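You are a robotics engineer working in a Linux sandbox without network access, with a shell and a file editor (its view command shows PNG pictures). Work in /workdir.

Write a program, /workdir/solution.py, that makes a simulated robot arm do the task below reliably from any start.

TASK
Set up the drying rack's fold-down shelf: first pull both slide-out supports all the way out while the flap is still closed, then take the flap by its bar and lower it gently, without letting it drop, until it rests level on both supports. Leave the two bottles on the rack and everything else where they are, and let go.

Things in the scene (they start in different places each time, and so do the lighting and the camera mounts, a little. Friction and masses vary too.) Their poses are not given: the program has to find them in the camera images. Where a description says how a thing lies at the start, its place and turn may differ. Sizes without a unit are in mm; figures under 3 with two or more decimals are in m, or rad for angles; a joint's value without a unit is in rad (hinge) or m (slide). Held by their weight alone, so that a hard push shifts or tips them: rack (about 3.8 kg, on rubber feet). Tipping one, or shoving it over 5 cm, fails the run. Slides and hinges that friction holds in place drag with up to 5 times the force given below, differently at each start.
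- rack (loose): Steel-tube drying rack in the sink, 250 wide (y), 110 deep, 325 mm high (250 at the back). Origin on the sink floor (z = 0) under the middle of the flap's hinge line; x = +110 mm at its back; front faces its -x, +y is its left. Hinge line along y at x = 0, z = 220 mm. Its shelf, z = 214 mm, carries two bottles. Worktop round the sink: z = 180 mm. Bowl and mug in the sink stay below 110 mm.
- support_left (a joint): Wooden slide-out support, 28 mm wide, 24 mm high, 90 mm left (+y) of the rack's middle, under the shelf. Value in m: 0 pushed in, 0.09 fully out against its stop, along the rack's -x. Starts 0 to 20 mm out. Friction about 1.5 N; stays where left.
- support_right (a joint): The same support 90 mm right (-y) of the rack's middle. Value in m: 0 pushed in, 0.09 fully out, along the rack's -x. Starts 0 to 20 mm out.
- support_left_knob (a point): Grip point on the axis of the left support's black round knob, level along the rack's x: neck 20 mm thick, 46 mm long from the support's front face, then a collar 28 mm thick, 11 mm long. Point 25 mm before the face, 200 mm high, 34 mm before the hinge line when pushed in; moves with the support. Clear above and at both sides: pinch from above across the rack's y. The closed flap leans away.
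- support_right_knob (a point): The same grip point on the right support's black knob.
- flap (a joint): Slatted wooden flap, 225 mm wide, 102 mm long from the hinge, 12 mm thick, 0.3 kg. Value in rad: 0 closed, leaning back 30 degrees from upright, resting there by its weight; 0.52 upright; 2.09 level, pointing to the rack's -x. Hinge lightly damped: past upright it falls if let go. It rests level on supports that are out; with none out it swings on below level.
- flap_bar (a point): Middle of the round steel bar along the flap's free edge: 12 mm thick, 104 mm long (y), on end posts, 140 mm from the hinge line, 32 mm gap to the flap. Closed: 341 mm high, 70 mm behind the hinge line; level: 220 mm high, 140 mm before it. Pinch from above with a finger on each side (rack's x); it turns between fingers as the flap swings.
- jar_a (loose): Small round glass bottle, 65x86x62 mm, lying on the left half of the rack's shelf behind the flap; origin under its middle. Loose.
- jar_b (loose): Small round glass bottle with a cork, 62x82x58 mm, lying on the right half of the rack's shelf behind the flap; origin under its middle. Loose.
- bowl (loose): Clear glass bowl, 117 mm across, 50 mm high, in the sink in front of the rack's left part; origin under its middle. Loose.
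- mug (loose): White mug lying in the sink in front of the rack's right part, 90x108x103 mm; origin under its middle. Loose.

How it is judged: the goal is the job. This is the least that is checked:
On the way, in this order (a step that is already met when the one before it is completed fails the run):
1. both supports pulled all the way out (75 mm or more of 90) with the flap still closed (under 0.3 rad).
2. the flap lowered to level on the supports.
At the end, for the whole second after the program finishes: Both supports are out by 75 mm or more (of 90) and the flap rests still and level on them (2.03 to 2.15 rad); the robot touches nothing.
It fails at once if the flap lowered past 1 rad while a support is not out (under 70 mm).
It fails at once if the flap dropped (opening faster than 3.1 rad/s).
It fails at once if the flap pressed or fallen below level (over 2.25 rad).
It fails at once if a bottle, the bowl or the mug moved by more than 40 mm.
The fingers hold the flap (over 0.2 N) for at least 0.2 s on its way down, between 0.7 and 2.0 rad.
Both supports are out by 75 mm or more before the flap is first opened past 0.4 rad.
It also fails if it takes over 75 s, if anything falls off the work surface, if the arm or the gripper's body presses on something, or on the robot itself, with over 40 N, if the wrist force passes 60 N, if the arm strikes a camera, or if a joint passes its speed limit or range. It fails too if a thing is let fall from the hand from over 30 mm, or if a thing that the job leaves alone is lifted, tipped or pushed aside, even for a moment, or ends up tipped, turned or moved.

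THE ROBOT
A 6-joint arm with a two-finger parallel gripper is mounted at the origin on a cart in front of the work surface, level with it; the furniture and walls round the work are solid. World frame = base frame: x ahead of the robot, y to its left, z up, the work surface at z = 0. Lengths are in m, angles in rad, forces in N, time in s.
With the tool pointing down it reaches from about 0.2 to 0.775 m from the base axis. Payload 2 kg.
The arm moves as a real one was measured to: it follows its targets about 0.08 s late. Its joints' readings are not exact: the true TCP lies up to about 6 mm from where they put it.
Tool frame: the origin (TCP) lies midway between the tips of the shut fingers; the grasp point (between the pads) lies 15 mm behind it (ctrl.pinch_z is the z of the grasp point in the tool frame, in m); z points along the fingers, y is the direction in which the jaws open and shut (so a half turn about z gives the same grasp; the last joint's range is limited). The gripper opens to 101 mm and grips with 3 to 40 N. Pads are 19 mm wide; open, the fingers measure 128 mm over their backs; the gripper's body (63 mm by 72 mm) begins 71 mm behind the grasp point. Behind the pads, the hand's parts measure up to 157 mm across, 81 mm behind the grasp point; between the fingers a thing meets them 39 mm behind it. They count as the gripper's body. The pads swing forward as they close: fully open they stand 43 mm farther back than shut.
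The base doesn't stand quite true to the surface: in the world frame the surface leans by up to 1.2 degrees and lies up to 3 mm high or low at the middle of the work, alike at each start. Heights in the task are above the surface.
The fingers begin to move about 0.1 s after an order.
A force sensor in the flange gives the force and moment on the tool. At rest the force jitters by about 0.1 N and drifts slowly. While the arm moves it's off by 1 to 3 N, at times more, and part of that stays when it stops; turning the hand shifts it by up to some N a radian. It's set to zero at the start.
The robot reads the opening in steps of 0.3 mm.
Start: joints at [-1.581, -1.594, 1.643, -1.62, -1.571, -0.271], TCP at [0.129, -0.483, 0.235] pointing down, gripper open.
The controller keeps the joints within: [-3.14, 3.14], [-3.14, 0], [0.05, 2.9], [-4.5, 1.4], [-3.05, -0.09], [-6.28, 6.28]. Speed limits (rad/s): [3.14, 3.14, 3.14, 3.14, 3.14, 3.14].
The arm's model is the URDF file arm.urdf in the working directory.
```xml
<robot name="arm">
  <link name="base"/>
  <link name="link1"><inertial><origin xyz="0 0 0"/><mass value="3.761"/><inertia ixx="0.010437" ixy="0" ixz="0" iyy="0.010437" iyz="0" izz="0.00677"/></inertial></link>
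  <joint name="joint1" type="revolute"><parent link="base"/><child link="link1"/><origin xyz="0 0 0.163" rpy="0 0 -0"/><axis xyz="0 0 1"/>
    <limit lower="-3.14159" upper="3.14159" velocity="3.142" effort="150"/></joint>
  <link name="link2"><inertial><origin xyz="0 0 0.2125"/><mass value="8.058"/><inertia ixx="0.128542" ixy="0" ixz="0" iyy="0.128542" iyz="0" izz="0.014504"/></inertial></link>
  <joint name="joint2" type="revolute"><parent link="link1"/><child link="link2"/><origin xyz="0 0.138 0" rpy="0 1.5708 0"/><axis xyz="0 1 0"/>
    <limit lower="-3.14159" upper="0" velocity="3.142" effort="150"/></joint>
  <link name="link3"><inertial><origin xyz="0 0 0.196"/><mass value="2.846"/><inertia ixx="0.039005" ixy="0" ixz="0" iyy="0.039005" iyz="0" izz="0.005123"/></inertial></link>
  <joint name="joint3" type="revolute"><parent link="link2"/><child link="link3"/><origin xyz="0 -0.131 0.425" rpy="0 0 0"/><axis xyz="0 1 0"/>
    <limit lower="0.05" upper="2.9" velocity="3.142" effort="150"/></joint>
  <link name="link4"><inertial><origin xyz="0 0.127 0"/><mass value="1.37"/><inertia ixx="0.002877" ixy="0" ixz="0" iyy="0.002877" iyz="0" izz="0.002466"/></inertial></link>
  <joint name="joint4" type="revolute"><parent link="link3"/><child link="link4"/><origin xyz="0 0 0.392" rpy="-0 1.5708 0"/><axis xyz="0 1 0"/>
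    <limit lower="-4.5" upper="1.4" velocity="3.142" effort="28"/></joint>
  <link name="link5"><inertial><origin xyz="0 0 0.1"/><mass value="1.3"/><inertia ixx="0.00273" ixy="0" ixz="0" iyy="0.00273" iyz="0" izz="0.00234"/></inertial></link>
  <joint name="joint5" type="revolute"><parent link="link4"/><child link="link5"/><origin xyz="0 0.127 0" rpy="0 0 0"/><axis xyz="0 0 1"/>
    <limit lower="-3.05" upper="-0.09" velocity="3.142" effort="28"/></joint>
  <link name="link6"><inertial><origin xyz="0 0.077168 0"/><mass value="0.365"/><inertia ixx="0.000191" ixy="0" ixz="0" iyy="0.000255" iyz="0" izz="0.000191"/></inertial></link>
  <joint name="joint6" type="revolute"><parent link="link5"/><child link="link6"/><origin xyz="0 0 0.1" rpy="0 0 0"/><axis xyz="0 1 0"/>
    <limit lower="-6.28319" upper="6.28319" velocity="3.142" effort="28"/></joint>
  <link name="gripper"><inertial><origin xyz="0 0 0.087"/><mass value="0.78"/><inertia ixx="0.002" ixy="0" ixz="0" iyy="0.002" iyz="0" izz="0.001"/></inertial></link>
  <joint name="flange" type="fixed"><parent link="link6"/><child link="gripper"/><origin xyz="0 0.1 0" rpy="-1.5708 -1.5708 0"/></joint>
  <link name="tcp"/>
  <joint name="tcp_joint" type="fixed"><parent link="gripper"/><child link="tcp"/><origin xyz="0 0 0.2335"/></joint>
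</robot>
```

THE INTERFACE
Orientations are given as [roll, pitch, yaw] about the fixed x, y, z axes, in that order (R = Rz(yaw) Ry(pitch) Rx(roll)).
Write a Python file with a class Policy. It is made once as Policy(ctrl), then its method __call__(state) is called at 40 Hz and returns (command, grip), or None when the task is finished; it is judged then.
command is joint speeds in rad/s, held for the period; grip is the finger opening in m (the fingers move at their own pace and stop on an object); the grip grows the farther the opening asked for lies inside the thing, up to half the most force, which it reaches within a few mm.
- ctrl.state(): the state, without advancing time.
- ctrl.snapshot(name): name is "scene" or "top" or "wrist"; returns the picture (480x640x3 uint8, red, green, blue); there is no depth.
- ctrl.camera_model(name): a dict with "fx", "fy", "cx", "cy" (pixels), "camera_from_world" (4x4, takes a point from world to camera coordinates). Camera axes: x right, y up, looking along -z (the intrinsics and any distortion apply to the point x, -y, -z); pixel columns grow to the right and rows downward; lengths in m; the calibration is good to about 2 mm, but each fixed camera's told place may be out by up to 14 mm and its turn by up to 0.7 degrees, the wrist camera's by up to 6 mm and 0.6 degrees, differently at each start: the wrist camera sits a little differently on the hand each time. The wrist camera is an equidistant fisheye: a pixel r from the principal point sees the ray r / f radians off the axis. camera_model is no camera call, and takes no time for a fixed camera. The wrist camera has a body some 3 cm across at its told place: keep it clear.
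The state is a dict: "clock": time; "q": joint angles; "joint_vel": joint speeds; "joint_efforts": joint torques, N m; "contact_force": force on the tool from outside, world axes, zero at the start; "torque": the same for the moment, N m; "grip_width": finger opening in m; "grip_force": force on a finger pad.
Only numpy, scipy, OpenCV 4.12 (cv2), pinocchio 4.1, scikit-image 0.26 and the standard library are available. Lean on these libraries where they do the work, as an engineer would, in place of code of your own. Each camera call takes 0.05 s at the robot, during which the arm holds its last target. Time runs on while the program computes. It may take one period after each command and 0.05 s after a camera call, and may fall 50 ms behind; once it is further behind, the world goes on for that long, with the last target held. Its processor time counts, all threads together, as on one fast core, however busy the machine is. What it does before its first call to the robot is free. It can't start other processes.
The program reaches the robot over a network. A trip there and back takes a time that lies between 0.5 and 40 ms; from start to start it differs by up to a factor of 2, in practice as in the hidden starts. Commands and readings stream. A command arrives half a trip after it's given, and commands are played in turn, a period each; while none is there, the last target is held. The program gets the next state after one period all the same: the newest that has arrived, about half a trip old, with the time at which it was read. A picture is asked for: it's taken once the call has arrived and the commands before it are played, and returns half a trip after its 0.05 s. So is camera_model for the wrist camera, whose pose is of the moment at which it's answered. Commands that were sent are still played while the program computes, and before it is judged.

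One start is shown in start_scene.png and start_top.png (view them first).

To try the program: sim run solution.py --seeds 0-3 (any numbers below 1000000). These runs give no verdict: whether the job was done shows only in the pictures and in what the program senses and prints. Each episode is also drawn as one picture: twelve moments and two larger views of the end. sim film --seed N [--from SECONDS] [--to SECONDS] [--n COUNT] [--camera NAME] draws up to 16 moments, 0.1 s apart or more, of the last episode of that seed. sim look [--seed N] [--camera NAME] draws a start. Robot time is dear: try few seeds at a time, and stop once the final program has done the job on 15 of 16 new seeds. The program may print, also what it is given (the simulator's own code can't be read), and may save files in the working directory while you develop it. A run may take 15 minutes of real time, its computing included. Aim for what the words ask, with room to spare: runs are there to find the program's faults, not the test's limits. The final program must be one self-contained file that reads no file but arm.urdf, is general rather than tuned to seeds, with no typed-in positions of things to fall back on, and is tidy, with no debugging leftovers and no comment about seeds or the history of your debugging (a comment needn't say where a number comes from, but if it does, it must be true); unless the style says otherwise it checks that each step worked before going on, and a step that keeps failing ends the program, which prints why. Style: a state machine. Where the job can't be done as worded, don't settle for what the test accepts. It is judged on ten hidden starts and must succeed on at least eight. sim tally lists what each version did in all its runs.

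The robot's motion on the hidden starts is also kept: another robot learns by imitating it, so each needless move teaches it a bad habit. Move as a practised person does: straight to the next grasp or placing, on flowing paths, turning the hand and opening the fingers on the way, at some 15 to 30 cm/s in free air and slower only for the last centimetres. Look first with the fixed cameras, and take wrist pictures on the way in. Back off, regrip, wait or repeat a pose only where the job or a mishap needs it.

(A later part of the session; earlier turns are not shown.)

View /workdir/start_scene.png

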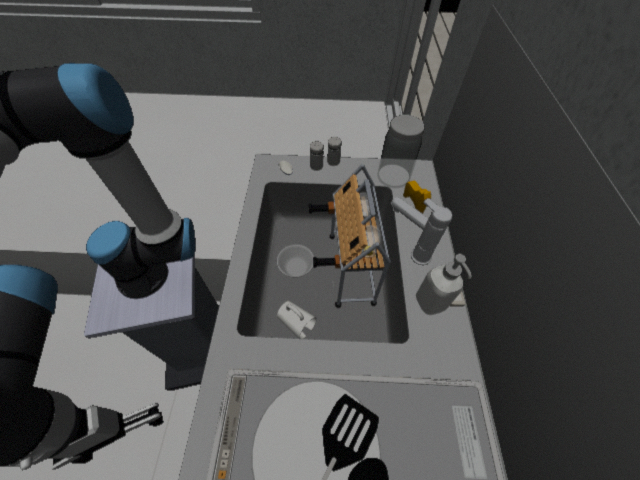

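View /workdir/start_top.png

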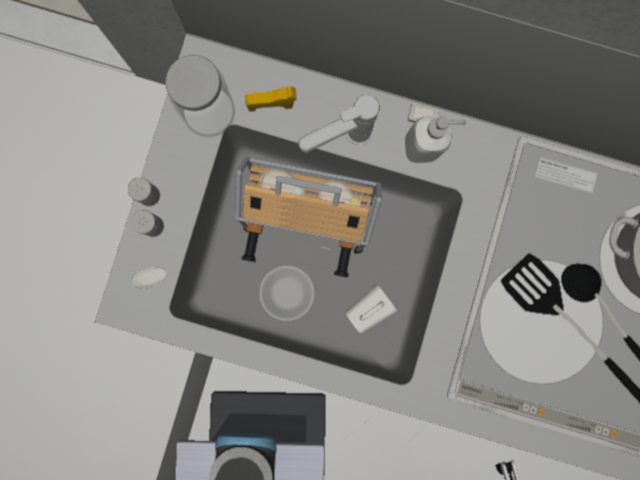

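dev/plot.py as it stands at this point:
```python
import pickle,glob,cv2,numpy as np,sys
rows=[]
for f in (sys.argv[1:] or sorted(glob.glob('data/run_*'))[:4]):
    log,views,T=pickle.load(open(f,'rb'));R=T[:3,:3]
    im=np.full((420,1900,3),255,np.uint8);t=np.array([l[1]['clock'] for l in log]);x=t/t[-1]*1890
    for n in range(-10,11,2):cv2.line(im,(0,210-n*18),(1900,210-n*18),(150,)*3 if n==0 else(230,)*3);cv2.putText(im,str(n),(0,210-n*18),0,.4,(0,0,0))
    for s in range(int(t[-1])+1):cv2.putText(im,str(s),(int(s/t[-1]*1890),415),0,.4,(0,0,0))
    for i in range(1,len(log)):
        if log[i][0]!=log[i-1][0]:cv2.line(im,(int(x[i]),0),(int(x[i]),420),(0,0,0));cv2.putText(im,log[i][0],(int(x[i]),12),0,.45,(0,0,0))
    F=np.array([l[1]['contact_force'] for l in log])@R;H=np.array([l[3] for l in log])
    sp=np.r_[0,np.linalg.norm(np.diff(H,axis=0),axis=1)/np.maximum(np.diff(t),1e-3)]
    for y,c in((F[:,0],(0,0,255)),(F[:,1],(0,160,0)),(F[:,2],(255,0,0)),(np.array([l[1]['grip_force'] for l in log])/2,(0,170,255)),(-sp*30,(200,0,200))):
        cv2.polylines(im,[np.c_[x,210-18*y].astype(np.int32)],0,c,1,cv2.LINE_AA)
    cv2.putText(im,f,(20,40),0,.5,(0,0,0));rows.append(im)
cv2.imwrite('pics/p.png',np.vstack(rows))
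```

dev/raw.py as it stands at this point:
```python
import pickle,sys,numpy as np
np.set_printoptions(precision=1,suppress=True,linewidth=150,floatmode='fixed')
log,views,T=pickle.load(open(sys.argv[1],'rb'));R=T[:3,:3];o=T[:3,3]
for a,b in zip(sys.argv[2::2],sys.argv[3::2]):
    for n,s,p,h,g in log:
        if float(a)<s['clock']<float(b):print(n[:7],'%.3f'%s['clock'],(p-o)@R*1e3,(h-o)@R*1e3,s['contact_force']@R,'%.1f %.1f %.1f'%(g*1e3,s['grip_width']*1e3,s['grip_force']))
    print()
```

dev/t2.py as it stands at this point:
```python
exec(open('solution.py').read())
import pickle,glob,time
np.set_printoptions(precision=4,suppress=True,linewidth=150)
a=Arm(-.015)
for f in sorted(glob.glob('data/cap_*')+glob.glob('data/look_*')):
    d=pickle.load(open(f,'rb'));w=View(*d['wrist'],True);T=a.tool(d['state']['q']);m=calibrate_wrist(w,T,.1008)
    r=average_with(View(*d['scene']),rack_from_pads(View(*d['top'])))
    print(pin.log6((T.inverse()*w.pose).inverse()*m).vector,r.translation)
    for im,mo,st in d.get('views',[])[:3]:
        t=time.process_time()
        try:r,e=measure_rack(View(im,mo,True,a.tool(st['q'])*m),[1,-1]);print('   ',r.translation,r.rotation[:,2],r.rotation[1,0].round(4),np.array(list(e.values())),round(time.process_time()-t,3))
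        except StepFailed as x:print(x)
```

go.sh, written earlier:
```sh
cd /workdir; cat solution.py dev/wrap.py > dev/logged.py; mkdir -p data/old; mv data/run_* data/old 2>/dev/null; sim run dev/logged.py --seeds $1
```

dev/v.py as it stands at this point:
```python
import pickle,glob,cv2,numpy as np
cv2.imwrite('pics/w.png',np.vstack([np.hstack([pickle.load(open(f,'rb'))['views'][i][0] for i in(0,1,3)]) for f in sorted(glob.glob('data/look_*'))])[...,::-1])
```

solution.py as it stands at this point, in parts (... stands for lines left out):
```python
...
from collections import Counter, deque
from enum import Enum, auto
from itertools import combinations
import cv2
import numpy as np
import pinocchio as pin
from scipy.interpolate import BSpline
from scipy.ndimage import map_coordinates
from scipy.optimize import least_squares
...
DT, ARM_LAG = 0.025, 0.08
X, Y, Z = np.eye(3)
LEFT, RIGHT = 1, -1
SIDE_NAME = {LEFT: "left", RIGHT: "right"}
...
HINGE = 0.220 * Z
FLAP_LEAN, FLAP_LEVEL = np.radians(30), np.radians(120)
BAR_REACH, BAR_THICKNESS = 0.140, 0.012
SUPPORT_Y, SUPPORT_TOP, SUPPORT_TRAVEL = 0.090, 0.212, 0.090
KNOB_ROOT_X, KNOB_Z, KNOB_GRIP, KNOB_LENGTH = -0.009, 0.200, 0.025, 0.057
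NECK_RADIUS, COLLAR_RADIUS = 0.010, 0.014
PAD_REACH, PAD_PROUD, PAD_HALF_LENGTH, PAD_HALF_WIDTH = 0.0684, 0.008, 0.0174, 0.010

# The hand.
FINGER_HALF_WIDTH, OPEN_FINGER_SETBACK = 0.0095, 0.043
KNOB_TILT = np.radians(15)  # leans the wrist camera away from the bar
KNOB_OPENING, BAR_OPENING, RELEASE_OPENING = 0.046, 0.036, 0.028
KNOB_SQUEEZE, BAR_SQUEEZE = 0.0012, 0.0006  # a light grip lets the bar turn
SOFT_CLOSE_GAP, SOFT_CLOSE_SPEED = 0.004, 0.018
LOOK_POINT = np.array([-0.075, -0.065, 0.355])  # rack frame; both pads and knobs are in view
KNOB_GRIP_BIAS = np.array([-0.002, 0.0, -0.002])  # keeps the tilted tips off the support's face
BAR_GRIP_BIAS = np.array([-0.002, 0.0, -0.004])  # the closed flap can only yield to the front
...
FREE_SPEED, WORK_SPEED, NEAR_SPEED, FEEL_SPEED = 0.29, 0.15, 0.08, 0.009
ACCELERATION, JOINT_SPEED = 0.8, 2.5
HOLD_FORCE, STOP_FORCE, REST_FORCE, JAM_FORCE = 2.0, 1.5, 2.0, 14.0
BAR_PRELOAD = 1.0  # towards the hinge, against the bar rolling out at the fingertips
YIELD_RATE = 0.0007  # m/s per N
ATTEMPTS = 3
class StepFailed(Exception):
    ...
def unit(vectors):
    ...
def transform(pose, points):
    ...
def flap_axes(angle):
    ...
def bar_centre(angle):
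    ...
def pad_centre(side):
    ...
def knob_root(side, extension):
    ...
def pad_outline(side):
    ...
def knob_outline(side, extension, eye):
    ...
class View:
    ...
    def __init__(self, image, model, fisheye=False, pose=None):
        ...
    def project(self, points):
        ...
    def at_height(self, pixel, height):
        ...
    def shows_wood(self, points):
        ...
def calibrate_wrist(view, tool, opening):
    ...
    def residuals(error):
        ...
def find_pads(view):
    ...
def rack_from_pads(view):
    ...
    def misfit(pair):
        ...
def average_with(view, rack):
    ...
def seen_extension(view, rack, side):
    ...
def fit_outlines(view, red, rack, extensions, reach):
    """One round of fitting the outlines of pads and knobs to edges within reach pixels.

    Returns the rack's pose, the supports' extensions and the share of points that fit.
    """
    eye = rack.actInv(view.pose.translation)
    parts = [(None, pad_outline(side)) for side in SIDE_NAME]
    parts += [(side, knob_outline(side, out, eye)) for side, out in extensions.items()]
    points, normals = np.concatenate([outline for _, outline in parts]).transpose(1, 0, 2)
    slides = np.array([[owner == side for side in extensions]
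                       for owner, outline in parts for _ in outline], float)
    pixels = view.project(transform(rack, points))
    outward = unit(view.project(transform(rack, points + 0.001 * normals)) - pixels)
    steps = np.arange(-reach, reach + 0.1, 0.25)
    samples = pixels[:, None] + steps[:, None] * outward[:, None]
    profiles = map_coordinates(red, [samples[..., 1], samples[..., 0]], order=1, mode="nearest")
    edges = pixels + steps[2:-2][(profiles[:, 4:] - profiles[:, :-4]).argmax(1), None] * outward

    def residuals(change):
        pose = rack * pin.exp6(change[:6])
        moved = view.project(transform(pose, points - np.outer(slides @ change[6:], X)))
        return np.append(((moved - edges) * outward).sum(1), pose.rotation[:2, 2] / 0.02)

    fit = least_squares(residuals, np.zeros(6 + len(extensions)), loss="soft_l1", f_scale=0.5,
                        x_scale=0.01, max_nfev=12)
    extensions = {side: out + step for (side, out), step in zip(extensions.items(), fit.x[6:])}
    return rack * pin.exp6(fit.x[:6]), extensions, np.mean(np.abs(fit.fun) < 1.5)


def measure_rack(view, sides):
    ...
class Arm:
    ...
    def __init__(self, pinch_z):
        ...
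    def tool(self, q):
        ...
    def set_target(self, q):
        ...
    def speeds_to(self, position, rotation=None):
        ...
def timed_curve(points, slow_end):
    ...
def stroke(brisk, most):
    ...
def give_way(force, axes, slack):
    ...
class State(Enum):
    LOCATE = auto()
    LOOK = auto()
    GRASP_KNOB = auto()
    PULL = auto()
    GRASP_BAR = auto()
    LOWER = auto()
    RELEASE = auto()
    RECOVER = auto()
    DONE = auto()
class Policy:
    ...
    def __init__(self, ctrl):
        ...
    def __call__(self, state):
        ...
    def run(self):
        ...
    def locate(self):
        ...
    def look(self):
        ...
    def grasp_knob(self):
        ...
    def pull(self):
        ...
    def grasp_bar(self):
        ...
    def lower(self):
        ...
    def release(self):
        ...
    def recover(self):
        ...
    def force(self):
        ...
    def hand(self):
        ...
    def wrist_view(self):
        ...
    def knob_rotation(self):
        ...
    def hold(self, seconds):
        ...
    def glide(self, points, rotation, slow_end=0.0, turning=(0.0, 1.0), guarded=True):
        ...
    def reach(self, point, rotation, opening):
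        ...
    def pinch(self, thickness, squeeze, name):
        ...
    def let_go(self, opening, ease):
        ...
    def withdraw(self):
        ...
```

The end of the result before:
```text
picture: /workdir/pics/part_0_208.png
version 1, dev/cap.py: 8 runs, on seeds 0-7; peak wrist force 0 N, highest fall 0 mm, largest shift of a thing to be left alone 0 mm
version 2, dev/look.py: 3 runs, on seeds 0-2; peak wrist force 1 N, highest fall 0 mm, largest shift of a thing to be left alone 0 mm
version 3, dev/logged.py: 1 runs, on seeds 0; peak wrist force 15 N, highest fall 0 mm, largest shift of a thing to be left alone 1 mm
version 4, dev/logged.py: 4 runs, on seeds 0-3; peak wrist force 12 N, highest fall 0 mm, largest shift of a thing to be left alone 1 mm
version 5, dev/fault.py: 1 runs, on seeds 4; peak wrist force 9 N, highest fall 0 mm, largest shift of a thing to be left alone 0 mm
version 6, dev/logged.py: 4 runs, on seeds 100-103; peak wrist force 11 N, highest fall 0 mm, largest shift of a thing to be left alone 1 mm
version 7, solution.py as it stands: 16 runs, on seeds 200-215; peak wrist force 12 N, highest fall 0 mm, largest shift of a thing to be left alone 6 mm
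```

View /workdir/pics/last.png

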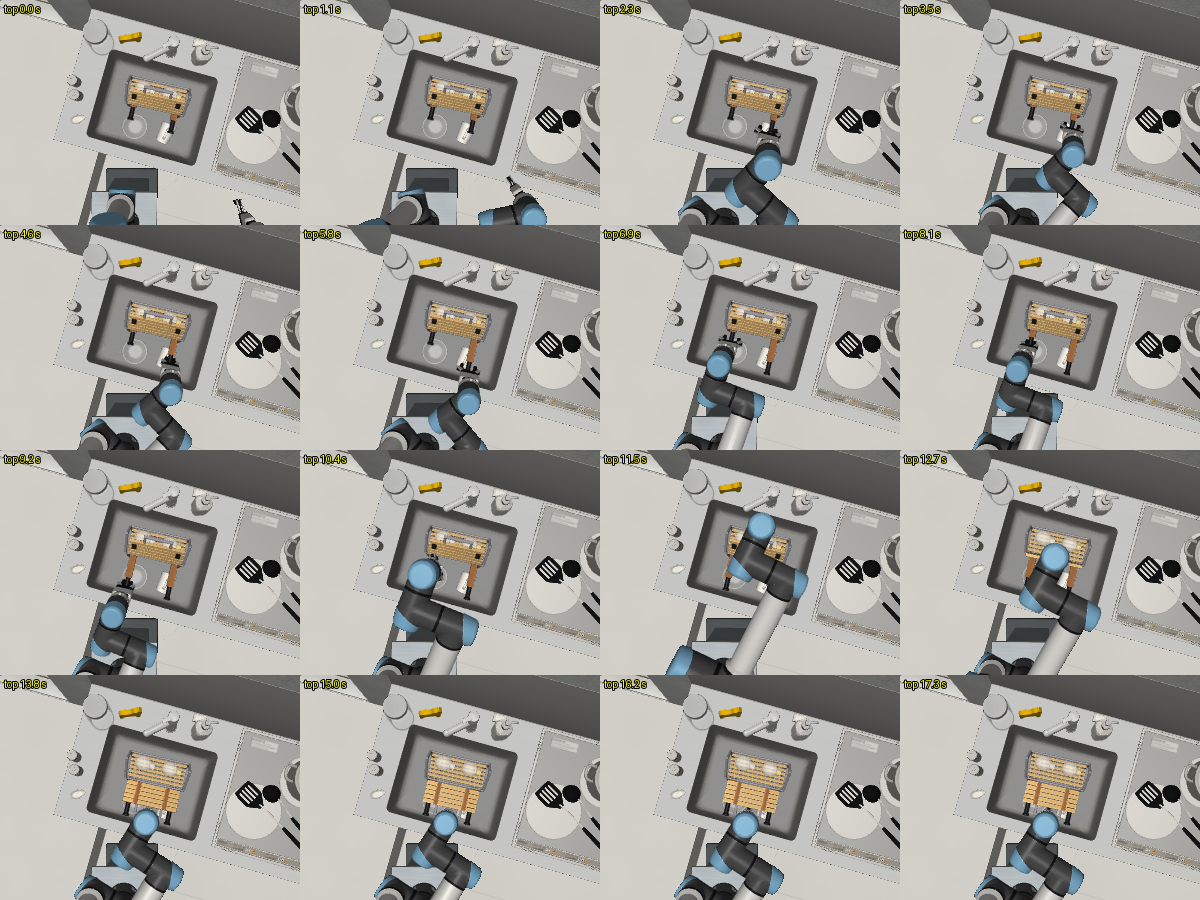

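```bash
cd /workdir; for s in $(seq 200 215); do p=$(sim film --seed $s --n 16 --from 3.6 --to 9.9 --camera top | awk '{print $2}'); cp $p pics/m_$s.png; done; sim film --seed 208 --n 2 --camera top; python3 - <<'E'
import cv2,numpy as np,glob
print([cv2.imread(f).shape for f in glob.glob('pics/part_*_208.png')])
for s in range(200,216):
    im=cv2.imread(f'pics/m_{s}.png');F=[im[225*(i//4):225*(i//4+1),300*(i%4):300*(i%4+1)] for i in range(16)]
    m=cv2.inRange(cv2.cvtColor(F[0],cv2.COLOR_BGR2HSV),(4,65,45),(22,200,255));m=cv2.morphologyEx(cv2.morphologyEx(m,cv2.MORPH_CLOSE,np.ones((9,9))),cv2.MORPH_OPEN,np.ones((13,13)))>0
    G=[cv2.GaussianBlur(f[...,2].astype(np.float32),(0,0),1) for f in F];gy,gx=np.gradient(G[0]);A=np.c_[gx[m],gy[m],G[0][m]]
    print(s,' '.join('%.1f'%(3.8*np.linalg.norm(np.linalg.lstsq(A,(g-G[0])[m],rcond=None)[0][:2])) for g in G))
E
```

```text
picture: /workdir/pics/part_17_208.png
[(900, 1200, 3), (900, 1200, 3), (450, 1200, 3)]
200 0.0 0.1 0.3 0.3 0.4 0.0 0.0 0.0 0.0 0.1 0.3 0.5 0.4 0.3 0.4 0.4
201 0.0 0.0 0.1 0.1 0.2 0.2 0.1 0.1 0.1 0.1 0.1 0.4 0.4 0.6 0.5 0.5
202 0.0 0.0 0.2 0.3 0.3 0.1 0.2 0.2 0.2 0.2 0.2 0.3 0.4 0.6 0.3 0.3
203 0.0 0.1 0.4 0.4 0.4 0.2 0.2 0.2 0.2 0.2 0.3 0.4 0.4 0.3 0.3 0.3
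204 0.0 0.0 0.2 0.1 0.2 0.2 0.1 0.1 0.1 0.1 0.2 0.6 0.6 0.7 0.5 0.5
205 0.0 0.0 0.1 0.1 0.1 0.1 0.1 0.1 0.1 0.1 0.2 0.4 0.4 0.6 0.4 0.4
206 0.0 0.0 0.2 0.1 0.2 0.2 0.2 0.2 0.2 0.2 0.4 0.3 0.4 0.3 0.3 0.3
207 0.0 0.0 0.2 0.2 0.2 0.1 0.1 0.1 0.1 0.0 0.2 0.3 0.4 0.3 0.3 0.3
208 0.0 0.1 0.3 0.4 0.4 0.1 0.1 0.1 0.1 0.1 0.3 0.4 0.5 0.5 0.3 0.3
209 0.0 0.0 0.4 0.4 0.4 0.9 0.2 0.2 0.2 0.2 0.2 0.4 0.4 0.5 0.4 0.4
210 0.0 0.1 0.4 0.4 0.4 0.4 0.2 0.2 0.2 0.2 0.2 0.4 0.4 0.5 0.4 0.4
211 0.0 0.0 0.2 0.5 0.6 0.7 0.5 0.5 0.5 0.5 0.4 0.8 0.8 0.8 0.8 0.8
212 0.0 0.0 0.1 0.1 0.2 0.2 0.2 0.2 0.2 0.2 0.2 0.6 0.6 0.7 0.8 0.8
213 0.0 0.1 0.4 0.5 0.5 0.8 0.1 0.1 0.1 0.1 0.1 0.3 0.4 0.4 0.2 0.2
214 0.0 0.0 0.2 0.2 0.2 0.2 0.2 0.2 0.2 0.2 0.4 0.4 0.5 0.6 0.4 0.4
215 0.0 0.0 0.1 0.2 0.1 0.2 0.2 0.2 0.2 0.2 0.5 4.1 4.4 4.5 4.4 4.4
```

```bash
cd /workdir; bash dev/go.sh 215; python3 dev/plot.py; python3 dev/raw.py data/run_*.pkl 7.5 9.5 | awk 'NR%2'
```

View /workdir/pics/p.png

```text
seed 215: ran (16.96 s)
  peaks (forces smoothed over 0.04 s; joint_speed as a share of its limit): {'wrist_N': 12.1, 'joint_speed': 0.5}
  printed:
    rack [ 0.591  -0.0987 -0.0007] -19.3 [ 0.0479 -0.014 ] coarse err [ 0.0167 -0.0018  0.0007] [-0.0006  0.0124]
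      pull 5.38 [-0.1251 -0.0904  0.1951] [ 7.9  2.8 -5.6]
      pull 9.1 [-0.1296  0.0889  0.1949] [ 9.8  0.  -2.2]
      release 14.72 [-0.1429 -0.0001  0.2136] [-3.4 -0.9  7.5]
    Done: both supports are out and the flap rests on them.
    5910 [0.5, 14.5, 87.0, 88.0]
seed 215 drawn, picture: /workdir/pics/film_38_215.png
1 run
pull 7.525 [-48.7  89.7 198.2] [-48.4  89.3 198.2] [-6.4 -9.0  2.8] 18.8 19.9 3.7
pull 7.575 [-50.0  89.5 198.3] [-48.4  89.2 198.3] [-5.8 -7.7  2.7] 18.8 19.3 9.5
pull 7.625 [-52.2  89.4 198.3] [-48.7  89.1 198.4] [ 0.8 -6.4 -1.9] 18.8 19.3 9.8
pull 7.675 [-55.5  89.4 198.2] [-49.5  89.0 198.4] [ 5.4 -4.9 -5.0] 18.8 19.3 10.0
pull 7.725 [-59.7  89.3 198.1] [-51.5  89.0 198.2] [ 5.4 -4.3 -5.6] 18.8 19.3 10.0
pull 7.775 [-65.0  89.3 198.0] [-54.6  89.1 198.1] [ 5.7 -3.5 -5.2] 18.8 19.3 10.0
pull 7.825 [-71.2  89.3 197.8] [-58.6  89.1 198.0] [ 5.8 -2.8 -6.0] 18.8 19.3 10.0
pull 7.875 [-78.5  89.3 197.7] [-63.7  89.2 197.8] [ 5.6 -2.5 -6.3] 18.8 19.3 10.0
pull 7.925 [-86.0  89.3 197.5] [-69.8  89.1 197.6] [ 6.0 -3.8 -7.7] 18.8 19.3 10.0
pull 7.975 [-93.5  89.3 197.3] [-76.8  89.0 197.3] [ 6.1 -4.7 -8.2] 18.8 19.3 10.0
pull 8.025 [-100.7   89.3  197.0] [-84.2  89.0 197.1] [ 6.2 -5.6 -9.2] 18.8 19.3 10.0
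pull 8.075 [-106.9   89.2  196.7] [-91.7  88.9 196.8] [  6.2  -5.2 -10.0] 18.8 19.3 10.0
pull 8.125 [-112.2   89.2  196.4] [-98.8  88.9 196.5] [  5.5  -5.2 -10.2] 18.8 19.3 10.0
pull 8.175 [-116.5   89.1  196.1] [-105.2   88.9  196.3] [  5.8  -4.5 -10.6] 18.8 19.3 10.0
pull 8.225 [-119.9   89.1  195.8] [-110.7   88.9  196.0] [  5.2  -4.4 -10.1] 18.8 19.3 10.0
pull 8.275 [-122.4   89.1  195.5] [-115.2   88.9  195.8] [ 5.1 -4.7 -8.6] 18.8 19.3 10.1
pull 8.325 [-124.0   89.1  195.3] [-118.7   88.9  195.6] [ 5.0 -4.2 -7.5] 18.8 19.3 10.2
pull 8.375 [-124.8   89.1  195.1] [-121.3   88.9  195.4] [ 5.2 -4.3 -6.6] 18.8 19.3 10.3
pull 8.425 [-125.2   89.0  195.0] [-123.1   88.9  195.3] [ 5.2 -3.7 -5.7] 18.8 19.3 10.4
pull 8.475 [-125.7   89.0  194.8] [-124.0   88.9  195.3] [ 4.9 -3.2 -4.6] 18.8 19.3 10.5
pull 8.525 [-126.1   89.0  194.8] [-124.6   88.9  195.2] [ 5.0 -2.9 -3.4] 18.8 19.3 10.5
pull 8.575 [-126.6   89.0  194.7] [-125.0   88.9  195.1] [ 5.1 -2.9 -2.8] 18.8 19.3 10.6
pull 8.625 [-127.0   89.0  194.7] [-125.4   88.9  195.1] [ 5.0 -3.0 -2.1] 18.8 19.3 10.6
pull 8.675 [-127.5   89.0  194.7] [-125.9   88.9  195.1] [ 4.9 -3.0 -2.0] 18.8 19.3 10.6
pull 8.725 [-127.9   89.0  194.7] [-126.3   88.9  195.1] [ 4.9 -3.1 -2.3] 18.8 19.3 10.6
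pull 8.775 [-128.4   89.0  194.6] [-126.8   88.9  195.0] [ 4.9 -2.9 -2.4] 18.8 19.3 10.6
pull 8.825 [-128.8   89.0  194.6] [-127.2   88.9  195.0] [ 4.9 -3.0 -2.5] 18.8 19.3 10.6
pull 8.875 [-129.3   89.0  194.6] [-127.7   88.9  195.0] [ 4.7 -2.8 -2.4] 18.8 19.3 10.6
pull 8.925 [-129.7   89.0  194.6] [-128.1   88.9  195.0] [ 4.7 -2.7 -2.4] 18.8 19.3 10.7
pull 8.975 [-130.2   89.0  194.5] [-128.6   88.9  195.0] [ 4.9 -2.8 -2.2] 18.8 19.3 10.7
pull 9.025 [-130.6   89.0  194.5] [-129.0   89.0  194.9] [ 5.4 -2.9 -2.2] 18.8 19.3 10.7
pull 9.075 [-131.1   89.0  194.5] [-129.5   89.0  194.9] [ 5.3 -2.9 -2.1] 18.8 19.3 10.7
pull 9.125 [-129.6   89.0  194.5] [-129.8   88.9  194.9] [ 7.7 -3.6 -3.6] 46.0 19.3 10.5
pull 9.175 [-129.6   89.0  194.5] [-129.8   88.8  194.9] [ 1.3 -3.8  0.9] 46.0 19.3 11.0
pull 9.225 [-129.6   89.0  194.5] [-129.5   88.9  194.8] [-1.9 -3.0 -0.5] 46.0 20.5 0.0
grasp_b 9.275 [-129.6   89.0  194.8] [-129.6   89.0  194.6] [-2.2 -2.7 -1.1] 46.0 26.4 0.0
grasp_b 9.325 [-129.7   89.0  196.2] [-129.6   89.0  194.5] [-2.3 -3.0 -1.1] 46.0 32.8 0.0
grasp_b 9.375 [-129.8   89.0  198.7] [-129.7   89.0  194.8] [-1.9 -2.7 -1.3] 46.0 39.3 0.0
grasp_b 9.425 [-129.9   89.0  202.6] [-129.8   89.0  196.1] [-2.2 -3.2 -1.4] 46.0 45.1 0.0
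grasp_b 9.475 [-130.1   88.9  209.0] [-129.9   89.0  198.3] [-2.1 -3.2 -1.6] 46.0 46.0 0.0
```

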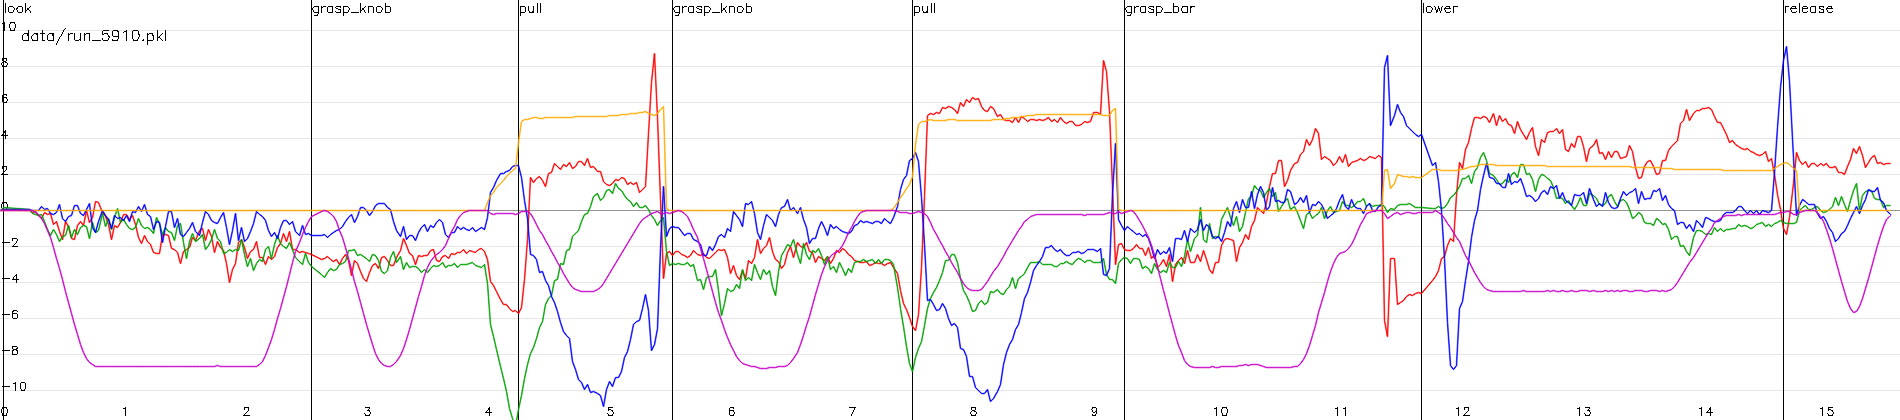

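```bash
cd /workdir; cat > dev/t3.py <<'E'
import sys,pickle,glob
src=open('solution.py').read()
for a,b in zip(sys.argv[1::2],sys.argv[2::2]): assert a in src; src=src.replace(a,b)
exec(src)
np.set_printoptions(precision=4,suppress=True,linewidth=150,floatmode='fixed')
for f in sorted(glob.glob('data/old/run_*'))+glob.glob('data/run_*'):
    im,mo,P=pickle.load(open(f,'rb'))[1][0];v=View(im,mo,True,pin.SE3(P));r,e=measure_rack(v,[-1,1])
    red=cv2.GaussianBlur(im[...,0].astype(np.float32),(0,0),.8)
    print(f[-8:],r.act(knob_root(0,0)),r.rotation[:2,2],r.rotation[1,0].round(4),np.array(list(e.values())),fit_outlines(v,red,r,e,3)[2].round(2))
    if '5910' in f:
        o=cv2.resize(im[:330,:480],None,fx=3,fy=3,interpolation=cv2.INTER_CUBIC)
        for s in e:
            for p,n in pad_outline(s)+knob_outline(s,e[s],r.actInv(v.pose.translation)):cv2.circle(o,tuple((v.project(r.act(p))*3+1.5).astype(int).tolist()),2,(0,255,0),-1)
        cv2.imwrite('pics/w.png',o[...,::-1])
E
python3 dev/t3.py
```

View /workdir/pics/w.png

```text
5408.pkl [ 0.5353 -0.1593  0.2013] [0.0095 0.0049] -0.5727 [0.0083 0.0149] 1.0
5515.pkl [ 0.5458 -0.1019  0.2013] [0.0158 0.0044] -0.1819 [0.0063 0.0156] 1.0
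5679.pkl [ 0.5616 -0.1504  0.2004] [0.0106 0.0037] -0.3535 [0.0088 0.0110] 1.0
5738.pkl [ 0.5681 -0.0318  0.1989] [0.0106 0.0058] -0.4802 [0.0087 0.0058] 1.0
5774.pkl [ 0.5734 -0.0453  0.2005] [0.0222 0.0024] -0.3474 [0.0013 0.0043] 1.0
5790.pkl [ 0.5715 -0.0651  0.1999] [ 0.0045 -0.0059] -0.3433 [0.0197 0.0089] 1.0
5863.pkl [ 0.5789 -0.1749  0.2010] [ 0.0075 -0.0006] -0.1397 [0.0212 0.0011] 1.0
5886.pkl [ 0.5821 -0.1231  0.1997] [0.0138 0.0037] -0.1306 [0.0203 0.0151] 1.0
6085.pkl [ 0.6015 -0.0926  0.1999] [0.0063 0.0044] -0.4061 [0.0210 0.0212] 1.0
5910.pkl [ 0.5921 -0.0985  0.1995] [ 0.0479 -0.0140] -0.3305 [-0.0006  0.0124] 0.91
```

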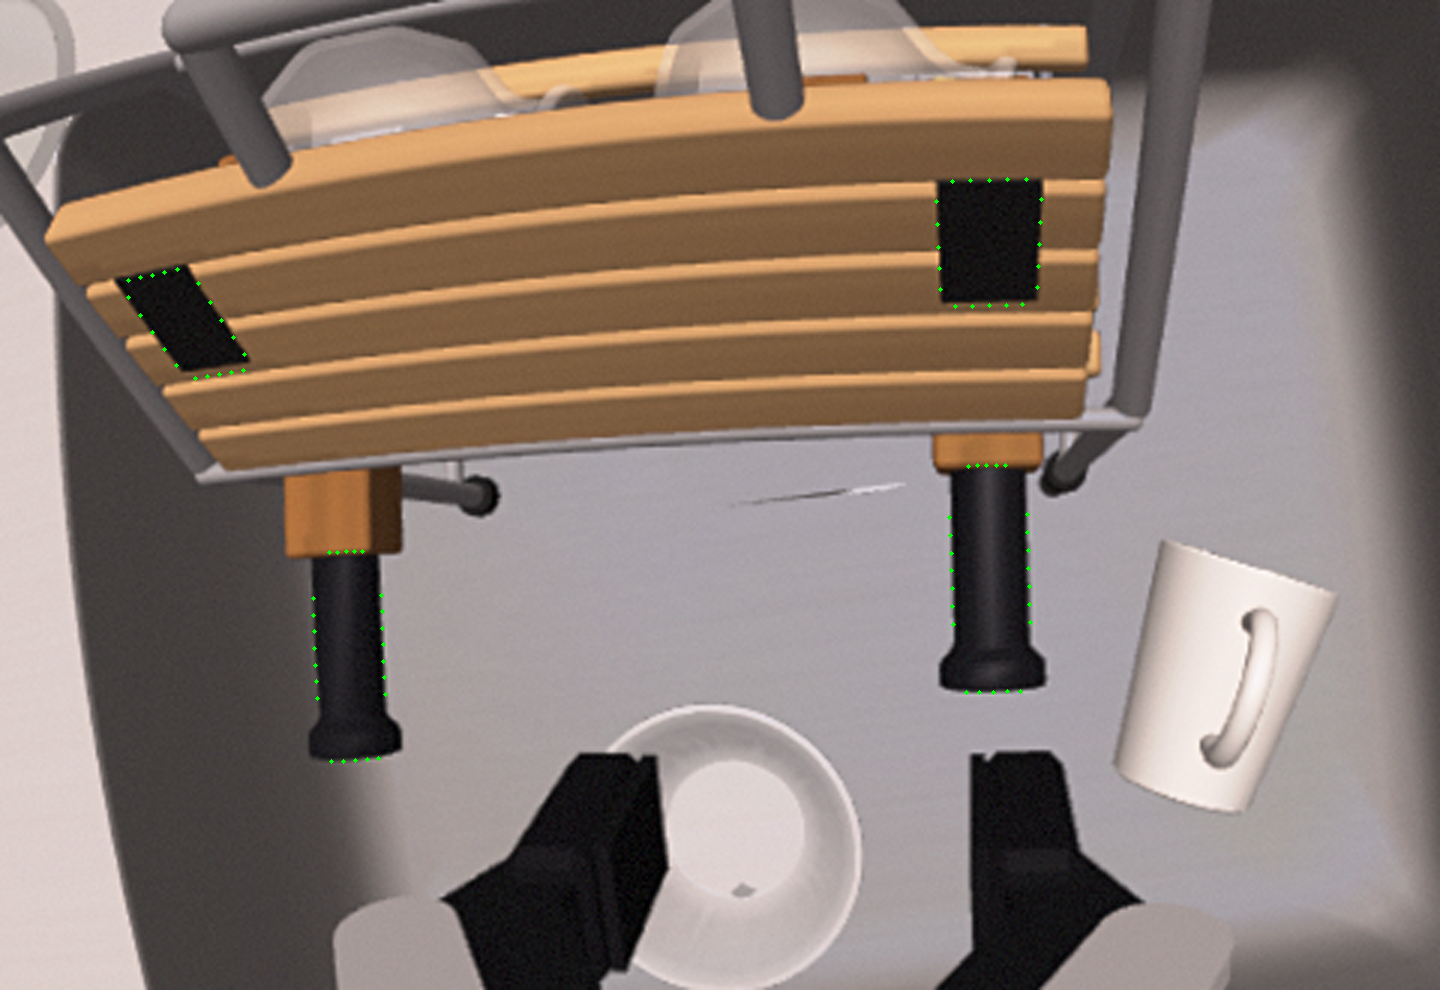

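```bash
cd /workdir; python3 - <<'E'
s=open('solution.py').read()
def rep(a,b):
    global s
    assert s.count(a)==1,a
    s=s.replace(a,b)
rep("""    edges = pixels + steps[2:-2][(profiles[:, 4:] - profiles[:, :-4]).argmax(1), None] * outward
""","""    # The rise is taken as a ratio, so that the edge of a black part outweighs a glinting slat.
    rises = (profiles[:, 4:] + 40) / (profiles[:, :-4] + 40)
    edges = pixels + steps[2:-2][rises.argmax(1), None] * outward
""")
rep("""        return np.append(((moved - edges) * outward).sum(1), pose.rotation[:2, 2] / 0.02)""","""        return np.append(((moved - edges) * outward).sum(1), pose.rotation[:2, 2] / RACK_LEAN)""")
rep("\n# The hand.","RACK_LEAN = 0.012  # the scale of the lean that the fit allows the rack\n\n# The hand.")
open('solution.py','w').write(s)
E
for l in 0.02 0.012 0.008; do python3 dev/t3.py "RACK_LEAN = 0.012" "RACK_LEAN = $l"; echo; done; python3 dev/t2.py | tail -12
```

```text
5408.pkl [ 0.5365 -0.1595  0.2000] [-0.0051  0.0074] -0.5718 [0.0095 0.0161] 0.92
5515.pkl [ 0.5469 -0.1017  0.2003] [0.0043 0.0009] -0.1787 [0.0077 0.0164] 1.0
5679.pkl [ 0.5625 -0.1505  0.1998] [-0.0006  0.0040] -0.3518 [0.0099 0.0117] 0.98
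5738.pkl [ 0.5692 -0.0319  0.1976] [-0.0015  0.0034] -0.4781 [0.0097 0.0067] 0.93
5774.pkl [ 0.5744 -0.0454  0.1998] [0.0079 0.0026] -0.3471 [0.0023 0.0055] 1.0
5790.pkl [ 0.5723 -0.0651  0.1993] [-0.0056 -0.0071] -0.3429 [0.0205 0.0097] 0.98
5863.pkl [ 0.5801 -0.1747  0.1999] [-0.0040 -0.0033] -0.1371 [0.0226 0.0020] 0.99
5886.pkl [ 0.5828 -0.1229  0.1986] [ 0.0042 -0.0021] -0.1264 [0.0215 0.0155] 1.0
6085.pkl [ 0.6019 -0.0927  0.1996] [0.0017 0.0039] -0.4057 [0.0215 0.0216] 1.0
5910.pkl [ 0.5964 -0.0995  0.1991] [ 0.0021 -0.0041] -0.333 [0.0029 0.0167] 0.97

5408.pkl [ 0.5364 -0.1594  0.2001] [-0.0039  0.0061] -0.5716 [0.0094 0.0160] 0.91
5515.pkl [ 0.5470 -0.1018  0.2003] [0.0033 0.0011] -0.1788 [0.0078 0.0165] 1.0
5679.pkl [ 0.5625 -0.1505  0.1998] [-0.0001  0.0036] -0.352 [0.0099 0.0117] 0.98
5738.pkl [ 0.5692 -0.0318  0.1975] [-0.0018  0.0025] -0.4774 [0.0097 0.0067] 0.93
5774.pkl [ 0.5746 -0.0454  0.1998] [0.0060 0.0026] -0.3468 [0.0025 0.0056] 1.0
5790.pkl [ 0.5723 -0.0650  0.1993] [-0.0044 -0.0069] -0.3429 [0.0205 0.0097] 0.98
5863.pkl [ 0.5799 -0.1747  0.2000] [-0.0023 -0.0029] -0.1373 [0.0224 0.0019] 0.97
5886.pkl [ 0.5829 -0.1229  0.1987] [ 0.0035 -0.0016] -0.1267 [0.0215 0.0156] 1.0
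6085.pkl [ 0.6019 -0.0926  0.1995] [0.0017 0.0030] -0.4053 [0.0215 0.0216] 1.0
5910.pkl [ 0.5964 -0.0995  0.1992] [ 0.0013 -0.0040] -0.3329 [0.0030 0.0167] 0.97

5408.pkl [ 0.5363 -0.1594  0.2001] [-0.0030  0.0056] -0.5716 [0.0092 0.0159] 0.91
5515.pkl [ 0.5471 -0.1018  0.2003] [0.0023 0.0012] -0.179 [0.0079 0.0167] 1.0
5679.pkl [ 0.5625 -0.1505  0.1997] [0.0001 0.0034] -0.3518 [0.0099 0.0116] 0.98
5738.pkl [ 0.5691 -0.0318  0.1975] [-0.0008  0.0023] -0.4775 [0.0096 0.0066] 0.93
5774.pkl [ 0.5748 -0.0455  0.1996] [0.0040 0.0024] -0.3466 [0.0026 0.0057] 1.0
5790.pkl [ 0.5721 -0.0650  0.1993] [-0.0034 -0.0079] -0.3426 [0.0204 0.0095] 0.98
5863.pkl [ 0.5799 -0.1748  0.2000] [-0.0016 -0.0024] -0.1375 [0.0223 0.0019] 0.98
5886.pkl [ 0.5830 -0.1229  0.1987] [ 0.0019 -0.0016] -0.127 [0.0215 0.0157] 1.0
6085.pkl [ 0.6020 -0.0926  0.1995] [0.0012 0.0028] -0.4051 [0.0216 0.0216] 1.0
5910.pkl [ 0.5965 -0.0996  0.1991] [ 0.0010 -0.0036] -0.3329 [0.0030 0.0168] 0.97

[ 0.0036 -0.0039  0.0014  0.001   0.0008 -0.0009] [ 0.5506 -0.1003  0.    ]
    [ 0.5546 -0.1035 -0.0002] [0.0055 0.0011 1.    ] -0.1784 [0.0163 0.0078] 0.016
the closed flap's two pads are not to be seen
    [ 0.5551 -0.1059  0.0001] [0.0051 0.008  1.    ] -0.1823 [0.0173 0.0073] 0.015
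[-0.0014 -0.0053 -0.001   0.0012 -0.0017 -0.0074] [ 0.5425 -0.161   0.    ]
    [ 0.5449 -0.1659  0.    ] [-0.0049  0.0062  1.    ] -0.5714 [0.0159 0.0095] 0.016
    [ 0.5435 -0.1693  0.0005] [0.0037 0.019  0.9998] -0.5772 [0.0163 0.0088] 0.017
    [ 0.5429 -0.1671  0.0008] [0.0025 0.0078 1.    ] -0.5759 [0.0166 0.0088] 0.016
[-0.0021 -0.0048  0.0023  0.0012 -0.0002  0.0013] [ 0.5813 -0.0702  0.    ]
    [ 0.5811 -0.0661 -0.001 ] [-0.002  -0.0081  1.    ] -0.3438 [0.0096 0.0203] 0.015
    [ 0.5815 -0.0698 -0.0018] [0.     0.0049 1.    ] -0.3484 [0.0099 0.0199] 0.015
    [ 0.5823 -0.069  -0.0008] [-0.0055  0.0003  1.    ] -0.3442 [0.0106 0.0209] 0.016
```

```bash
cd /workdir; python3 - <<'E'
s=open('solution.py').read()
a=s.index("    # The rise is taken");b=s.index("\n    def residuals(change)")
s=s[:a]+'''    # Only rises of near the greatest ratio count: a glinting slat must not pass for a black edge.
    outer, inner = profiles[:, 4:], profiles[:, :-4]
    contrast = (outer - inner) / (outer + inner + 20)
    rises = np.where(contrast > 0.6 * contrast.max(1, keepdims=True), outer - inner, 0)
    edges = pixels + steps[2:-2][rises.argmax(1), None] * outward
'''+s[b:]
open('solution.py','w').write(s)
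E
python3 dev/t3.py
```

```text
5408.pkl [ 0.5354 -0.1593  0.2012] [0.0088 0.0047] -0.5724 [0.0083 0.0149] 1.0
5515.pkl [ 0.5461 -0.1020  0.2013] [0.0130 0.0044] -0.1817 [0.0065 0.0157] 1.0
5679.pkl [ 0.5616 -0.1504  0.2004] [0.0099 0.0037] -0.3535 [0.0089 0.0110] 1.0
5738.pkl [ 0.5681 -0.0318  0.1988] [0.0105 0.0058] -0.4801 [0.0087 0.0057] 1.0
5774.pkl [ 0.5735 -0.0453  0.2004] [0.0201 0.0022] -0.3471 [0.0014 0.0044] 0.99
5790.pkl [ 0.5716 -0.0651  0.1999] [ 0.0026 -0.0052] -0.3432 [0.0199 0.0091] 1.0
5863.pkl [ 0.5791 -0.1749  0.2010] [ 0.0060 -0.0000] -0.1401 [0.0213 0.0013] 1.0
5886.pkl [ 0.5822 -0.1231  0.1996] [0.0126 0.0031] -0.1305 [0.0205 0.0152] 1.0
6085.pkl [ 0.6016 -0.0926  0.1999] [0.0049 0.0046] -0.4058 [0.0211 0.0212] 1.0
5910.pkl [ 0.5951 -0.0995  0.2000] [ 0.0159 -0.0011] -0.3359 [0.0017 0.0158] 1.0
```

```bash
cd /workdir; r(){ sim run solution.py --seeds $1 | grep -v -e drawn -e printed | sed 's/(forces.*limit)//'; sim tally | tail -1; }; r 215; r 300-307
```

```text
seed 215: ran (16.76 s)
  peaks : {'wrist_N': 10.29, 'joint_speed': 0.5}
    Done: both supports are out and the flap rests on them.
1 run
version 9, solution.py as it stands: 1 runs, on seeds 215; peak wrist force 10 N, highest fall 0 mm, largest shift of a thing to be left alone 2 mm
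seed 300: ran (16.86 s)
  peaks : {'wrist_N': 11.04, 'joint_speed': 0.55}
    Done: both supports are out and the flap rests on them.
seed 301: ran (15.89 s)
  peaks : {'wrist_N': 11.89, 'joint_speed': 0.53}
    Done: both supports are out and the flap rests on them.
seed 302: ran (16.79 s)
  peaks : {'wrist_N': 9.81, 'joint_speed': 0.48}
    Done: both supports are out and the flap rests on them.
seed 303: ran (17.56 s)
  peaks : {'wrist_N': 11.4, 'joint_speed': 0.49}
    Done: both supports are out and the flap rests on them.
seed 304: ran (17.42 s)
  peaks : {'wrist_N': 10.94, 'joint_speed': 0.45}
    Done: both supports are out and the flap rests on them.
seed 305: ran (16.49 s)
  peaks : {'wrist_N': 10.41, 'joint_speed': 0.56}
    Done: both supports are out and the flap rests on them.
seed 306: ran (17.52 s)
  peaks : {'wrist_N': 11.47, 'joint_speed': 0.49}
    Done: both supports are out and the flap rests on them.
seed 307: ran (17.45 s)
  peaks : {'wrist_N': 11.43, 'joint_speed': 0.55}
    Done: both supports are out and the flap rests on them.
8 run
version 9, solution.py as it stands: 9 runs, on seeds 215,300-307; peak wrist force 12 N, highest fall 0 mm, largest shift of a thing to be left alone 2 mm
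```

```bash
cd /workdir; sim run solution.py --seeds 308-315 | grep -v -e drawn -e printed | sed 's/(forces.*limit)//'; sim tally | tail -3
python3 - <<'E'
import cv2,glob,numpy as np
I=[cv2.resize(cv2.imread(glob.glob(f'pics/film_*_{s}.png')[0])[675:],None,fx=.52,fy=.52,interpolation=cv2.INTER_AREA) for s in range(300,316)]
I+=[0*I[0]]*2
cv2.imwrite('pics/end0.png',np.vstack([np.hstack(I[i:i+3]) for i in range(0,18,3)]))
E
```

View /workdir/pics/end0.png

```text
seed 308: ran (17.13 s)
  peaks : {'wrist_N': 11.35, 'joint_speed': 0.48}
    Done: both supports are out and the flap rests on them.
seed 309: ran (16.51 s)
  peaks : {'wrist_N': 10.44, 'joint_speed': 0.52}
    Done: both supports are out and the flap rests on them.
seed 310: ran (17.41 s)
  peaks : {'wrist_N': 10.53, 'joint_speed': 0.49}
    Done: both supports are out and the flap rests on them.
seed 311: ran (17.37 s)
  peaks : {'wrist_N': 10.68, 'joint_speed': 0.51}
    Done: both supports are out and the flap rests on them.
seed 312: ran (17.5 s)
  peaks : {'wrist_N': 10.38, 'joint_speed': 0.47}
    Done: both supports are out and the flap rests on them.
seed 313: ran (16.46 s)
  peaks : {'wrist_N': 10.3, 'joint_speed': 0.54}
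    Done: both supports are out and the flap rests on them.
seed 314: ran (17.23 s)
  peaks : {'wrist_N': 11.13, 'joint_speed': 0.46}
    Done: both supports are out and the flap rests on them.
seed 315: ran (16.93 s)
  peaks : {'wrist_N': 10.69, 'joint_speed': 0.53}
    Done: both supports are out and the flap rests on them.
8 run
version 7, solution.py: 16 runs, on seeds 200-215; peak wrist force 12 N, highest fall 0 mm, largest shift of a thing to be left alone 6 mm
version 8, dev/logged.py: 1 runs, on seeds 215; peak wrist force 12 N, highest fall 0 mm, largest shift of a thing to be left alone 6 mm
version 9, solution.py as it stands: 17 runs, on seeds 215,300-315; peak wrist force 12 N, highest fall 0 mm, largest shift of a thing to be left alone 2 mm
```

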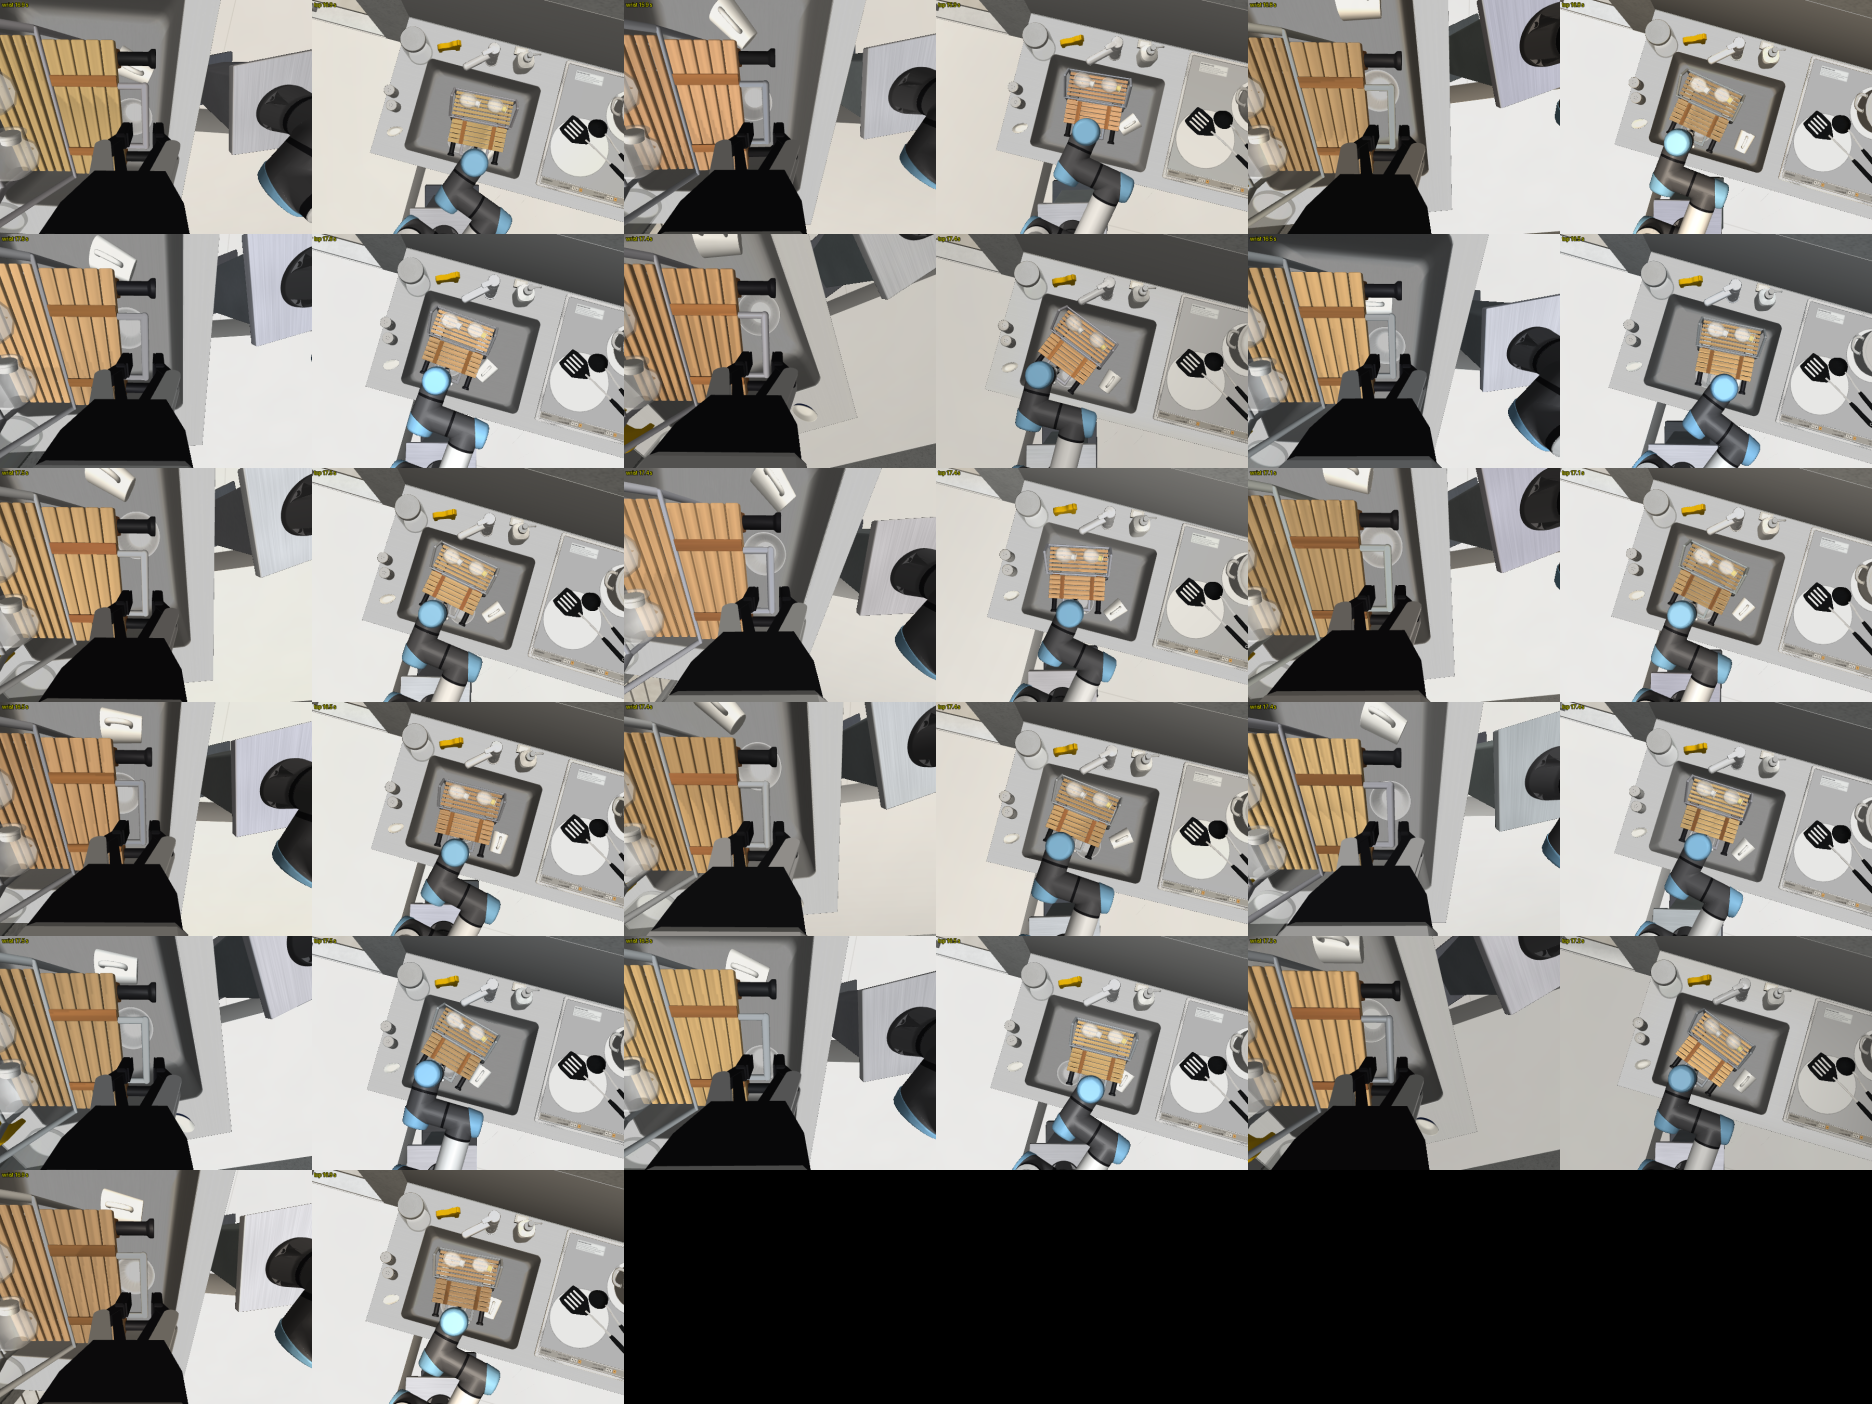

